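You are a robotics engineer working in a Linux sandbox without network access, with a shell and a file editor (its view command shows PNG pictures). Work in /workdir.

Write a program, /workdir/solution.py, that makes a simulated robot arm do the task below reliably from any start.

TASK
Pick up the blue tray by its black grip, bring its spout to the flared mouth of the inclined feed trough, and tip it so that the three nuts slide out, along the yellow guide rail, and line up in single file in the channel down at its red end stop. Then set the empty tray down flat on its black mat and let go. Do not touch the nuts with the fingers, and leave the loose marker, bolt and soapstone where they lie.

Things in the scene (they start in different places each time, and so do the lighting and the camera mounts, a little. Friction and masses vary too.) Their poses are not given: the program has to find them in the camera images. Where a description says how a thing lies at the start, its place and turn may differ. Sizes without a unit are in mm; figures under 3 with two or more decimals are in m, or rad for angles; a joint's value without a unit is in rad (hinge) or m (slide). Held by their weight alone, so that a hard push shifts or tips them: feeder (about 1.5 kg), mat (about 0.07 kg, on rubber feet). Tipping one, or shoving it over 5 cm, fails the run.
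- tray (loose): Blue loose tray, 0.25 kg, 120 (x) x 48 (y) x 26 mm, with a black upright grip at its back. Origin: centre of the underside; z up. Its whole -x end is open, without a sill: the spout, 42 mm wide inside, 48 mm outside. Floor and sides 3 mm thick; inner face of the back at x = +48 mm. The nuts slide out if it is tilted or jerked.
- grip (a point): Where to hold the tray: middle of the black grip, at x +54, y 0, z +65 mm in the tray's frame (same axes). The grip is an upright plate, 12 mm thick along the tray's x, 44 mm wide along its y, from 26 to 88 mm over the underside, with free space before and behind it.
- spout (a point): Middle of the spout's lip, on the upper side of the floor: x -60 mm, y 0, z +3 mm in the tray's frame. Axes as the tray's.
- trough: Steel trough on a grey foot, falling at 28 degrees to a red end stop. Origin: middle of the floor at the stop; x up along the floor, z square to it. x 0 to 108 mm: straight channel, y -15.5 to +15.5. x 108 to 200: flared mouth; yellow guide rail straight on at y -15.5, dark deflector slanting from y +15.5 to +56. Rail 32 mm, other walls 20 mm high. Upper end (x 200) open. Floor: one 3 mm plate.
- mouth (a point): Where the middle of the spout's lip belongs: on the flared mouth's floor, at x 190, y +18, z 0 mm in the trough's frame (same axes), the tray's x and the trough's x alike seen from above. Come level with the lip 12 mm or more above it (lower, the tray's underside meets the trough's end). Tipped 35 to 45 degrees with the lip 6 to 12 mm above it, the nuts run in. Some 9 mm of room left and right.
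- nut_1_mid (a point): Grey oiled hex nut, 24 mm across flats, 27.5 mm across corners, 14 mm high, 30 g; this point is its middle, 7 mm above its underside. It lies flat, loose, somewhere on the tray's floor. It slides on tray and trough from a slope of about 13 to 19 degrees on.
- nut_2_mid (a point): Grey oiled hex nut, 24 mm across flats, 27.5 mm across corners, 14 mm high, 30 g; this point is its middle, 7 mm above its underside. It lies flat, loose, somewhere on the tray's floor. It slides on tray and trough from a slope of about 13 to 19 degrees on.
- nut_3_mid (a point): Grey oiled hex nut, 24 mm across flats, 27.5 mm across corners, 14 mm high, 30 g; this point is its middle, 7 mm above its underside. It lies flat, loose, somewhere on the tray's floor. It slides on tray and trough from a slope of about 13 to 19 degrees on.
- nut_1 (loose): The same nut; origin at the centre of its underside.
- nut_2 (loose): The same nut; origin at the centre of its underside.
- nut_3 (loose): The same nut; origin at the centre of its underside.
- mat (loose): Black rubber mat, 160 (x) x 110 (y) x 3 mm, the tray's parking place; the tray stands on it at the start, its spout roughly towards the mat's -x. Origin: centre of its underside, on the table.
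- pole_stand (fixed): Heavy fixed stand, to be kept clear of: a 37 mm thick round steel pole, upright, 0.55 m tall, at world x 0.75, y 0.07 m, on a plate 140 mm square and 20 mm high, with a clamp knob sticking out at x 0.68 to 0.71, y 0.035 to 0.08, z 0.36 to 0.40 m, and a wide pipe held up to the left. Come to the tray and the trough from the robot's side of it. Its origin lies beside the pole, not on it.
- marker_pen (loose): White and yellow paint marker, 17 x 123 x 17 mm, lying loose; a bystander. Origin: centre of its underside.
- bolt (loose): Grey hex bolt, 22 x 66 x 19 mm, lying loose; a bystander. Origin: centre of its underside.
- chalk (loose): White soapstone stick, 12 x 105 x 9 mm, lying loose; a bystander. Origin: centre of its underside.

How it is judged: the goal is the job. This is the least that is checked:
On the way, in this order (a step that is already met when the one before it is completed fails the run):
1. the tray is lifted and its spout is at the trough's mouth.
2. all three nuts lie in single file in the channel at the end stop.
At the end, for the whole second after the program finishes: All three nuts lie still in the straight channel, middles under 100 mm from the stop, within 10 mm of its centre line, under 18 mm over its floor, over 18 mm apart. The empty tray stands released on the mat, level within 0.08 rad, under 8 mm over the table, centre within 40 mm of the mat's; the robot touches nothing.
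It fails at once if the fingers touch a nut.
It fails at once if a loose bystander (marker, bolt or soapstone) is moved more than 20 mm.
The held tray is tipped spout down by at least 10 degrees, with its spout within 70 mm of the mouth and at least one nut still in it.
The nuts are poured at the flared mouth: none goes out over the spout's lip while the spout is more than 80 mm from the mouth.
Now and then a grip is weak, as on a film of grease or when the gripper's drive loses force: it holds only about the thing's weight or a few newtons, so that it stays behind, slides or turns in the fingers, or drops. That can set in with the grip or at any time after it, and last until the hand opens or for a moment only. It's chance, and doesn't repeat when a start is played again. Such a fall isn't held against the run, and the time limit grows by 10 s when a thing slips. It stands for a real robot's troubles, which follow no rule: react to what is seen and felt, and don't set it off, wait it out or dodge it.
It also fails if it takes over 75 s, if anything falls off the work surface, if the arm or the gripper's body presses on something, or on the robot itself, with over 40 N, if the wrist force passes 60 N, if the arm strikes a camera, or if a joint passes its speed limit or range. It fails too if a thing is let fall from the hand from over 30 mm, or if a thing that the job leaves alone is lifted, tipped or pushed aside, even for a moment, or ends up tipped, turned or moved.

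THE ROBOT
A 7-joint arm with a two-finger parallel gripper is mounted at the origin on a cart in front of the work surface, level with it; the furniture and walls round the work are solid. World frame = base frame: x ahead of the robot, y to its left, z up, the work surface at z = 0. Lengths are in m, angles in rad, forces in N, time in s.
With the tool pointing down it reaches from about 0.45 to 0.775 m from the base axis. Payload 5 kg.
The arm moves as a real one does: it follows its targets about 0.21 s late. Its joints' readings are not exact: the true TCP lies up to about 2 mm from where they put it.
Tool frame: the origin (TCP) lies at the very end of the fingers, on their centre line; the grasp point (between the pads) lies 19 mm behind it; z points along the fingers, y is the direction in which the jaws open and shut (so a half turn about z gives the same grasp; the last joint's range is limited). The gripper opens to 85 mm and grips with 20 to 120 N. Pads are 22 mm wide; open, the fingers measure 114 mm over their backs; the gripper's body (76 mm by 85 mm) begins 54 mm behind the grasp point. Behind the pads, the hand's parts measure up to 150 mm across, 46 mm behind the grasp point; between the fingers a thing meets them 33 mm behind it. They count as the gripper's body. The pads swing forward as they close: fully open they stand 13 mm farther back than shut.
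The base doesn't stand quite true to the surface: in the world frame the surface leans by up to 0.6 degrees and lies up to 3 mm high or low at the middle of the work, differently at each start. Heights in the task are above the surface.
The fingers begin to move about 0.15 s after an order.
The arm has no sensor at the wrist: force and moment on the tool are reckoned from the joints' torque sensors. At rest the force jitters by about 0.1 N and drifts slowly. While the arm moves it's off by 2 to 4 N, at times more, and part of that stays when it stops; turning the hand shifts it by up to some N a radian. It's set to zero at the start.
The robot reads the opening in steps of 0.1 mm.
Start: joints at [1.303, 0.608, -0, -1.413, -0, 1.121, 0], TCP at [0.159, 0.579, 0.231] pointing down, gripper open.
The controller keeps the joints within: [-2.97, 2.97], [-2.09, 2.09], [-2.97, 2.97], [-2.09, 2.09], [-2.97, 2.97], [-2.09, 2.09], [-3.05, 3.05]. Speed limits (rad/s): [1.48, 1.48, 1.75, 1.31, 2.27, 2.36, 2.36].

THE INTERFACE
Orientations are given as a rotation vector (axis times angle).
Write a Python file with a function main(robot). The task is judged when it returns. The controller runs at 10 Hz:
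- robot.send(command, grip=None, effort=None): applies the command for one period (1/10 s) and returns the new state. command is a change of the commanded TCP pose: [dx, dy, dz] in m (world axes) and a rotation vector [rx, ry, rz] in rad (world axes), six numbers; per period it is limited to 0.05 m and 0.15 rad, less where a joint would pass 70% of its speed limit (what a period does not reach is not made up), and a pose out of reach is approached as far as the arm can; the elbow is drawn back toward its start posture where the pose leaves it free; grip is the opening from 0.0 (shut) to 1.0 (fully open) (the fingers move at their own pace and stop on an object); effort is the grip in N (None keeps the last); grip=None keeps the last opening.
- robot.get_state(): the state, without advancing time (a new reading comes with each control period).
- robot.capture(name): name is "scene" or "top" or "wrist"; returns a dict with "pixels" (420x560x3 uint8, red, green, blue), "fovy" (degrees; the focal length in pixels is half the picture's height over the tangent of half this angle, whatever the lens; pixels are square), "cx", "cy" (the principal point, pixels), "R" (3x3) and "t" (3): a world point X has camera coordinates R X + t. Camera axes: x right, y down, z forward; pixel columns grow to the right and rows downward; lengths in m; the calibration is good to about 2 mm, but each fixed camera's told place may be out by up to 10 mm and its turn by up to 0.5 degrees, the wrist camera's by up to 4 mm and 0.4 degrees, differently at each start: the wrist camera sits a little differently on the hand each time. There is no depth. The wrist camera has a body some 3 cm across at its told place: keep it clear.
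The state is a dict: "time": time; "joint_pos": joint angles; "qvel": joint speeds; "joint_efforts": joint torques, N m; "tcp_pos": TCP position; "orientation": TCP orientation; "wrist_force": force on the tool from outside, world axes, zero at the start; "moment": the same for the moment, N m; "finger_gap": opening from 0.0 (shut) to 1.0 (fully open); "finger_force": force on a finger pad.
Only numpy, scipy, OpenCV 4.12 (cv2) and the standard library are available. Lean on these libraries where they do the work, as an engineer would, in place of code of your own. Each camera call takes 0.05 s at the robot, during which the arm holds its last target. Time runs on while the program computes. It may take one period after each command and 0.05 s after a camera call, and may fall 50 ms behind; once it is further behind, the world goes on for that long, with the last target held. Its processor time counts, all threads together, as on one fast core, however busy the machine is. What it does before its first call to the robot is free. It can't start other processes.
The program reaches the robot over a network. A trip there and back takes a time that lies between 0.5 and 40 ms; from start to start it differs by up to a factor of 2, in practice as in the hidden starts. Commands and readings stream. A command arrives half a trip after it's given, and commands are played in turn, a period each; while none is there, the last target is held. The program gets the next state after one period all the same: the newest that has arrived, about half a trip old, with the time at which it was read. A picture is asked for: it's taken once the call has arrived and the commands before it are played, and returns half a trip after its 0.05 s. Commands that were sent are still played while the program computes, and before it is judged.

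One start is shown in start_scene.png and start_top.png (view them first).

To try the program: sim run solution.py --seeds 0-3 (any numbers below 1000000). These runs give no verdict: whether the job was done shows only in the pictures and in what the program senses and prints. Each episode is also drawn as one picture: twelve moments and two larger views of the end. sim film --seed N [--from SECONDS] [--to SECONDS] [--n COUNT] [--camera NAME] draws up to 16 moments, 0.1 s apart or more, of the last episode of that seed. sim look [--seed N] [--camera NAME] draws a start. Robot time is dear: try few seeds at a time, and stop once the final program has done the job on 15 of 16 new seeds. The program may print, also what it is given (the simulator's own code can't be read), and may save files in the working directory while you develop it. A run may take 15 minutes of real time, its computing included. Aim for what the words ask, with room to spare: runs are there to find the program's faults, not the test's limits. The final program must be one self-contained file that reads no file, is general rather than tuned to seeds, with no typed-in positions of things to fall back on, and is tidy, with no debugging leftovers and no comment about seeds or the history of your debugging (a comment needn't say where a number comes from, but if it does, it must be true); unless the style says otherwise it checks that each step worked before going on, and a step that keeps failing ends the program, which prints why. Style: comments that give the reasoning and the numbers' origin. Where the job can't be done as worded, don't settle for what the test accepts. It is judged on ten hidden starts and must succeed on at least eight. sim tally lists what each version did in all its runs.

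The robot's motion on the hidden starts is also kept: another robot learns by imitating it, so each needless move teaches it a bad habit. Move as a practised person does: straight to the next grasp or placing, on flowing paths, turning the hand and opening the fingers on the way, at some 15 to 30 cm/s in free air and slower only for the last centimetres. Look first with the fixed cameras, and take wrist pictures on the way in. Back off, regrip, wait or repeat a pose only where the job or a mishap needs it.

View /workdir/start_scene.png

View /workdir/start_top.png

```bash
cd /workdir; ls -la; sim --help; sim run --help; sim look --help; sim film --help; nproc; python3 -V
```

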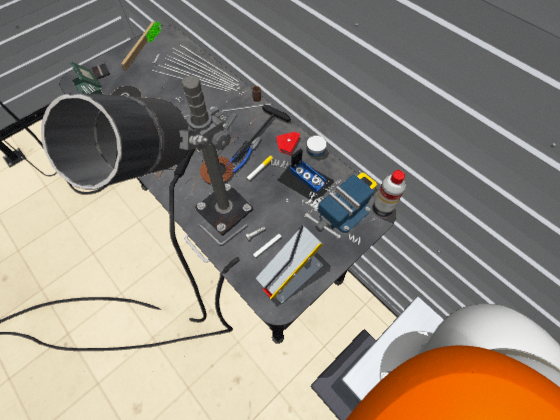

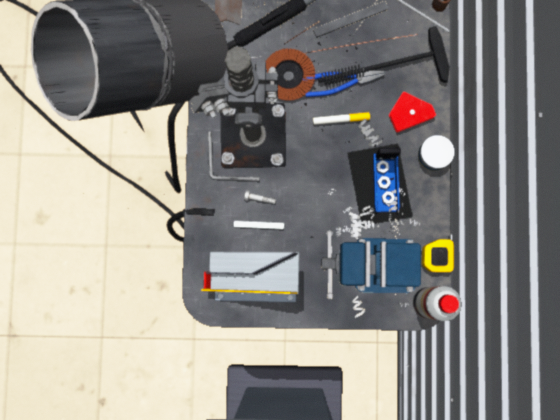

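```text
total 716
drwxr-xr-x  3 agent agent   4096 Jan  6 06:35 .
drwxr-xr-x 23 root  root    4096 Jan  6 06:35 ..
drwxr-xr-x  2 agent agent   4096 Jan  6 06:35 pics
-rw-r--r--  1 agent agent 395914 Jan  1  1970 start_scene.png
-rw-r--r--  1 agent agent 322957 Jan  1  1970 start_top.png
usage: sim [-h] {run,look,film,tally} ...

positional arguments:
  {run,look,film,tally}

options:
  -h, --help            show this help message and exit
usage: sim run [-h] [--seeds SEEDS] [--film] program

positional arguments:
  program

options:
  -h, --help     show this help message and exit
  --seeds SEEDS
  --film
usage: sim look [-h] [--seed SEED] [--camera CAMERA]

options:
  -h, --help       show this help message and exit
  --seed SEED
  --camera CAMERA
usage: sim film [-h] [--seed SEED] [--from START] [--to STOP] [--n N]
                [--camera CAMERA]

options:
  -h, --help       show this help message and exit
  --seed SEED
  --from START
  --to STOP
  --n N
  --camera CAMERA
4
Python 3.13.15
```

```bash
cd /workdir; mkdir -p data; cat > probe.py <<'E'
import numpy as np, pickle, os, time
def main(robot):
    s=robot.get_state()
    d={n:robot.capture(n) for n in ("scene","top","wrist")}
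    d['state']=s
    k=len([f for f in os.listdir('/workdir/data') if f.startswith('p')])
    pickle.dump(d,open(f'/workdir/data/p{k}.pkl','wb'))
    np.set_printoptions(precision=4,suppress=True)
    if k<2:
      print(s)
      for n in ("scene","top","wrist"):
        c=d[n];R=np.array(c['R']);print(n,c['fovy'],c['cx'],c['cy'],R,-R.T@np.array(c['t']),list(c.keys()))
E
sim run probe.py --seeds 0-1; ls data pics; sim tally
```

```text
seed 0: ran (1.47 s)
  peaks (forces smoothed over 0.04 s; joint_speed as a share of its limit): {'wrist_N': 0.02, 'joint_speed': 0.0}
  printed:
    {'time': 0.0, 'joint_pos': array([ 1.303 ,  0.6078,  0.    , -1.4132, -0.    ,  1.1206,  0.    ]), 'qvel': array([-0.0023, -0.0009, -0.0017, -0.0005,  0.0008,  0.0027,  0.0001]), 'joint_efforts': array([ -0.1257, -58.4637,  -0.5156,  23.8182,  -0.6445,   0.0245,
             0.0191]), 'tcp_pos': array([0.1588, 0.5786, 0.2313]), 'orientation': array([ 2.4981,  1.905 , -0.    ]), 'wrist_force': array([0., 0., 0.]), 'moment': array([-0.0014, -0.0009, -0.0021]), 'finger_force': 0.0, 'finger_gap': 0.9996604215456675}
    scene 62.40988971492156 275.69382131548446 213.2914050981239 [[-0.6866 -0.7268 -0.0177]
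     [-0.6418  0.6173 -0.455 ]
     [ 0.3416 -0.301  -0.8903]] [0.2292 0.2654 0.9647] ['pixels', 'fovy', 'cx', 'cy', 'R', 't']
    top 34.78953097822489 293.5345500541774 210.41841629772358 [[-0.0002 -1.     -0.0041]
     [-0.9947  0.0006 -0.1027]
     [ 0.1027  0.004  -0.9947]] [ 0.4698 -0.008   1.391 ] ['pixels', 'fovy', 'cx', 'cy', 'R', 't']
    wrist 56.23994545079962 284.9579888001861 209.94902812619526 [[ 0.9644 -0.2643  0.0011]
     [-0.2552 -0.9301  0.2641]
     [-0.0688 -0.255  -0.9645]] [0.1671 0.6448 0.3745] ['pixels', 'fovy', 'cx', 'cy', 'R', 't']
seed 1: ran (1.47 s)
  peaks (forces smoothed over 0.04 s; joint_speed as a share of its limit): {'wrist_N': 0.03, 'joint_speed': 0.0}
  printed:
    {'time': 0.0, 'joint_pos': array([ 1.303 ,  0.6078,  0.    , -1.4132,  0.    ,  1.1206, -0.    ]), 'qvel': array([-0.0016,  0.0002,  0.0021,  0.0019,  0.0012,  0.0016,  0.001 ]), 'joint_efforts': array([ -0.4843, -58.1626,  -0.6725,  23.9567,  -0.644 ,   0.0102,
             0.0187]), 'tcp_pos': array([0.1588, 0.5786, 0.2313]), 'orientation': array([ 2.4981,  1.905 , -0.    ]), 'wrist_force': array([0., 0., 0.]), 'moment': array([ 0.002 , -0.0047,  0.0014]), 'finger_force': 0.0, 'finger_gap': 0.9996604215456675}
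    scene 62.40988971492156 275.69382131548446 213.2914050981239 [[-0.6289 -0.7775 -0.0002]
     [-0.6889  0.5574 -0.4634]
     [ 0.3604 -0.2913 -0.8861]] [0.2549 0.2908 0.9617] ['pixels', 'fovy', 'cx', 'cy', 'R', 't']
    top 34.78953097822489 293.5345500541774 210.41841629772358 [[-0.0191 -0.9998  0.0032]
     [-0.9973  0.0188 -0.0706]
     [ 0.0705 -0.0045 -0.9975]] [ 0.4758 -0.0087  1.3815] ['pixels', 'fovy', 'cx', 'cy', 'R', 't']
    wrist 56.23994545079962 284.9579888001861 209.94902812619526 [[ 0.9644 -0.2643  0.0011]
     [-0.2552 -0.9301  0.2641]
     [-0.0688 -0.255  -0.9645]] [0.1671 0.6448 0.3745] ['pixels', 'fovy', 'cx', 'cy', 'R', 't']
2 run
data:
p0.pkl
p1.pkl

pics:
version 1, probe.py: 2 runs, on seeds 0-1; peak wrist force 0 N, highest fall 0 mm, largest shift of a thing to be left alone 0 mm
The program as it stands hasn't run.
```

```bash
cd /workdir; sim run probe.py --seeds 2-11 | grep -c ran; cat > v.py <<'E'
import pickle,cv2,numpy as np
ds=[pickle.load(open(f'data/p{k}.pkl','rb')) for k in range(12)]
for n in ('top','scene'):
  im=[d[n]['pixels'][...,::-1] for d in ds]
  cv2.imwrite(f'{n}_all.png',np.vstack([np.hstack(im[i*3:i*3+3]) for i in range(4)]))
cv2.imwrite('w.png',np.hstack([d['wrist']['pixels'][...,::-1] for d in ds[:2]]))
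E
python3 v.py; ls pics
```

View /workdir/top_all.png

View /workdir/scene_all.png

View /workdir/w.png

```text
10
```

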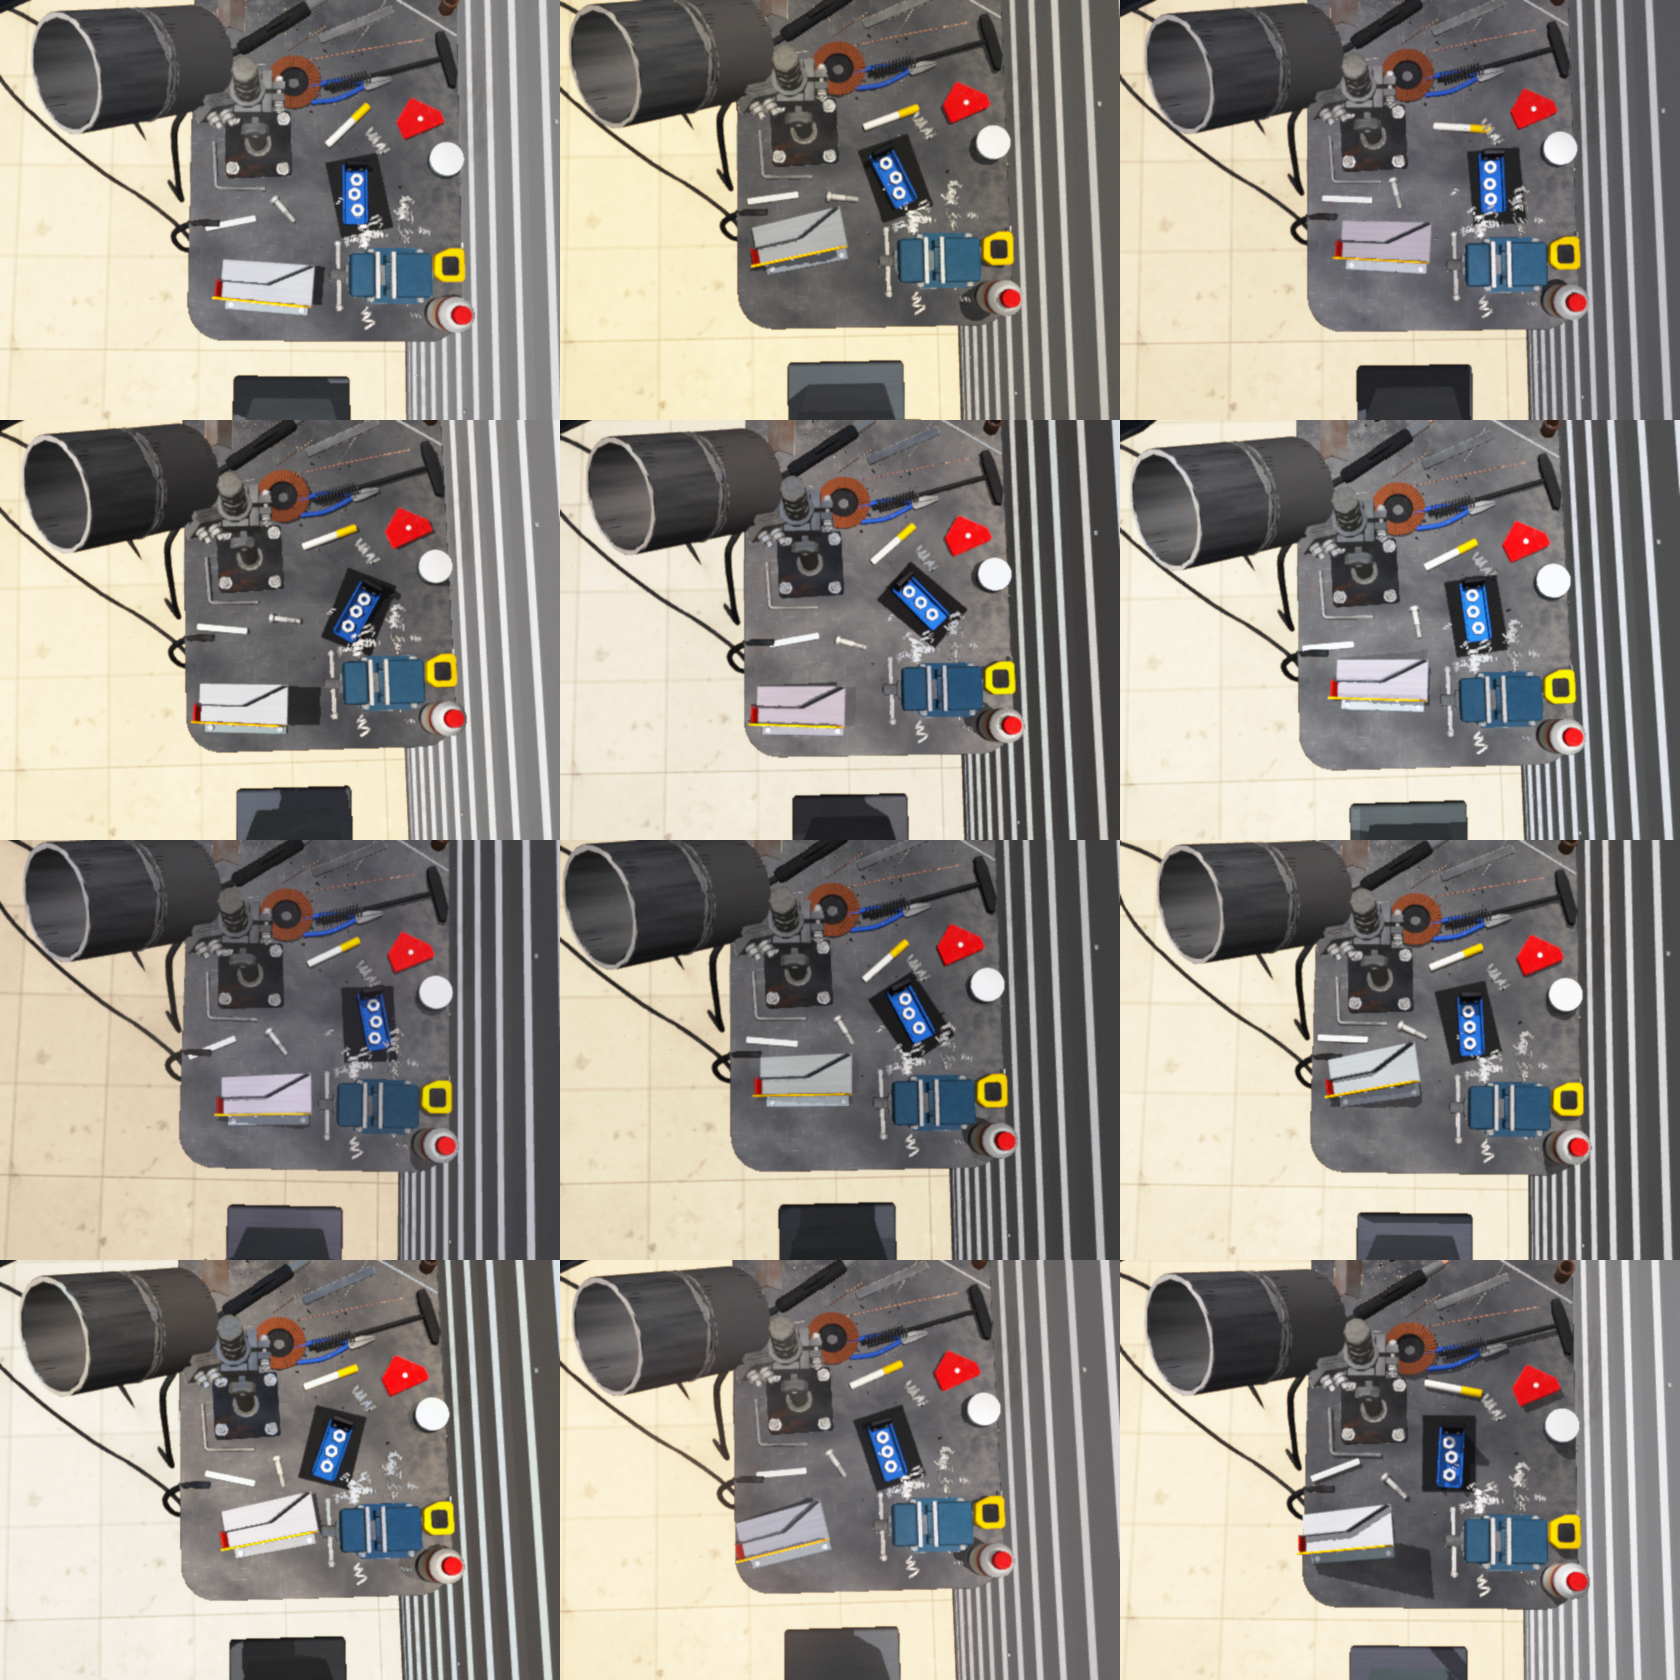

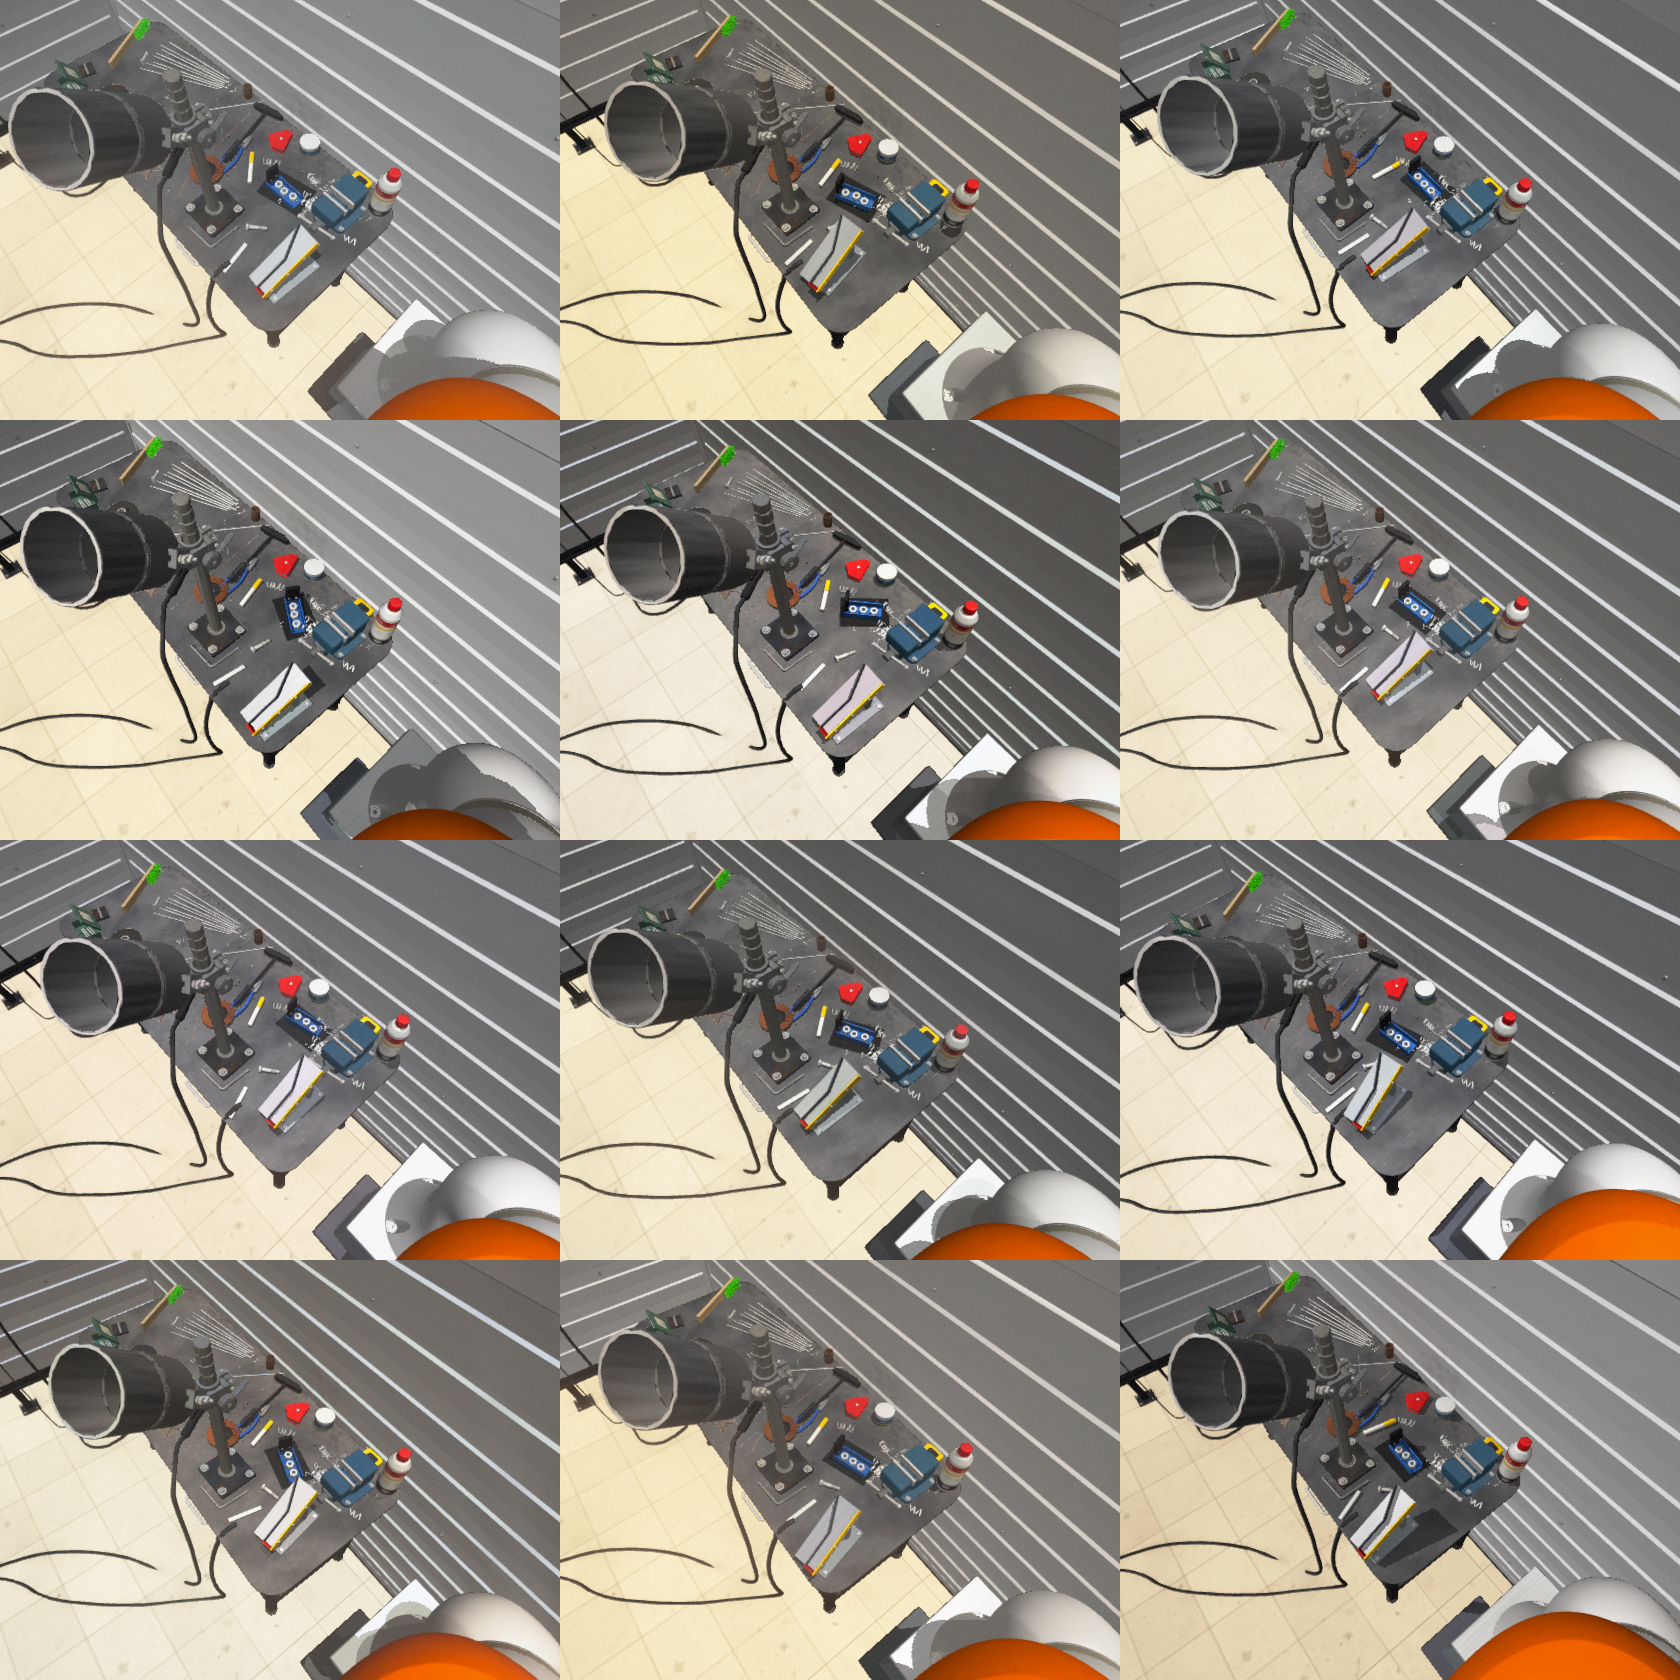

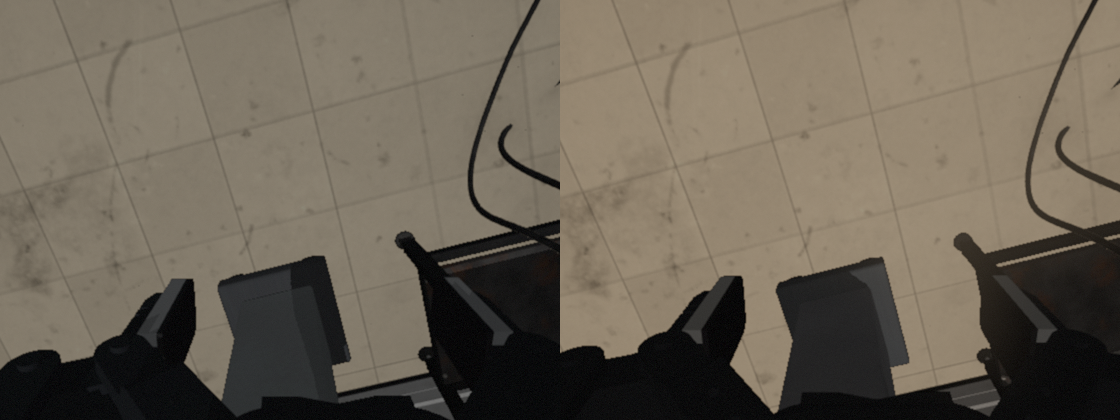

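```bash
cd /workdir; cat > v2.py <<'E'
import pickle,cv2,numpy as np
ds=[pickle.load(open(f'data/p{k}.pkl','rb')) for k in range(12)]
o=[]
for k in (0,11):
  a=cv2.resize(ds[k]['top']['pixels'][120:340,170:470,::-1],None,fx=3.3,fy=3.3,interpolation=cv2.INTER_CUBIC)
  b=cv2.resize(ds[k]['scene']['pixels'][120:340,180:420,::-1],None,fx=3.3,fy=3.3,interpolation=cv2.INTER_CUBIC)
  o.append(np.hstack([a,b]))
cv2.imwrite('z.png',np.vstack(o))
from scipy.spatial.transform import Rotation as Ro
np.set_printoptions(precision=4,suppress=True)
for d in ds:
  s=d['state'];Rt=Ro.from_rotvec(s['orientation']).as_matrix();c=d['wrist'];R=np.array(c['R']);C=-R.T@c['t']
  print(Rt.T@(C-s['tcp_pos']),(R@Rt).ravel(),[ (d[n]['fovy'],d[n]['cx']) for n in ('top','wrist')])
print(Rt)
E
python3 v2.py
```

View /workdir/z.png

```text
[ 0.0661 -0.0095 -0.1432] [ 0.0003  1.     -0.0011 -0.9645 -0.     -0.2641 -0.2641  0.0011  0.9645] [(34.78953097822489, 293.5345500541774), (56.23994545079962, 284.9579888001861)]
[ 0.0661 -0.0095 -0.1432] [ 0.0003  1.     -0.0011 -0.9645 -0.     -0.2641 -0.2641  0.0011  0.9645] [(34.78953097822489, 293.5345500541774), (56.23994545079962, 284.9579888001861)]
[ 0.0661 -0.0095 -0.1432] [ 0.0003  1.     -0.0011 -0.9645 -0.     -0.2641 -0.2641  0.0011  0.9645] [(34.78953097822489, 293.5345500541774), (56.23994545079962, 284.9579888001861)]
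[ 0.0661 -0.0095 -0.1432] [ 0.0003  1.     -0.0011 -0.9645 -0.     -0.2641 -0.2641  0.0011  0.9645] [(34.78953097822489, 293.5345500541774), (56.23994545079962, 284.9579888001861)]
[ 0.0661 -0.0095 -0.1432] [ 0.0003  1.     -0.0011 -0.9645 -0.     -0.2641 -0.2641  0.0011  0.9645] [(34.78953097822489, 293.5345500541774), (56.23994545079962, 284.9579888001861)]
[ 0.0661 -0.0095 -0.1432] [ 0.0003  1.     -0.0011 -0.9645 -0.     -0.2641 -0.2641  0.0011  0.9645] [(34.78953097822489, 293.5345500541774), (56.23994545079962, 284.9579888001861)]
[ 0.0661 -0.0095 -0.1432] [ 0.0003  1.     -0.0011 -0.9645 -0.     -0.2641 -0.2641  0.0011  0.9645] [(34.78953097822489, 293.5345500541774), (56.23994545079962, 284.9579888001861)]
[ 0.0661 -0.0095 -0.1432] [ 0.0003  1.     -0.0011 -0.9645 -0.     -0.2641 -0.2641  0.0011  0.9645] [(34.78953097822489, 293.5345500541774), (56.23994545079962, 284.9579888001861)]
[ 0.0661 -0.0095 -0.1432] [ 0.0003  1.     -0.0011 -0.9645 -0.     -0.2641 -0.2641  0.0011  0.9645] [(34.78953097822489, 293.5345500541774), (56.23994545079962, 284.9579888001861)]
[ 0.0661 -0.0095 -0.1432] [ 0.0003  1.     -0.0011 -0.9645  0.     -0.2641 -0.2641  0.0011  0.9645] [(34.78953097822489, 293.5345500541774), (56.23994545079962, 284.9579888001861)]
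[ 0.0661 -0.0095 -0.1432] [ 0.0003  1.     -0.0011 -0.9645 -0.     -0.2641 -0.2641  0.0011  0.9645] [(34.78953097822489, 293.5345500541774), (56.23994545079962, 284.9579888001861)]
[ 0.0661 -0.0095 -0.1432] [ 0.0003  1.     -0.0011 -0.9645 -0.     -0.2641 -0.2641  0.0011  0.9645] [(34.78953097822489, 293.5345500541774), (56.23994545079962, 284.9579888001861)]
[[ 0.2646  0.9644 -0.    ]
 [ 0.9644 -0.2646 -0.    ]
 [-0.     -0.     -1.    ]]
```

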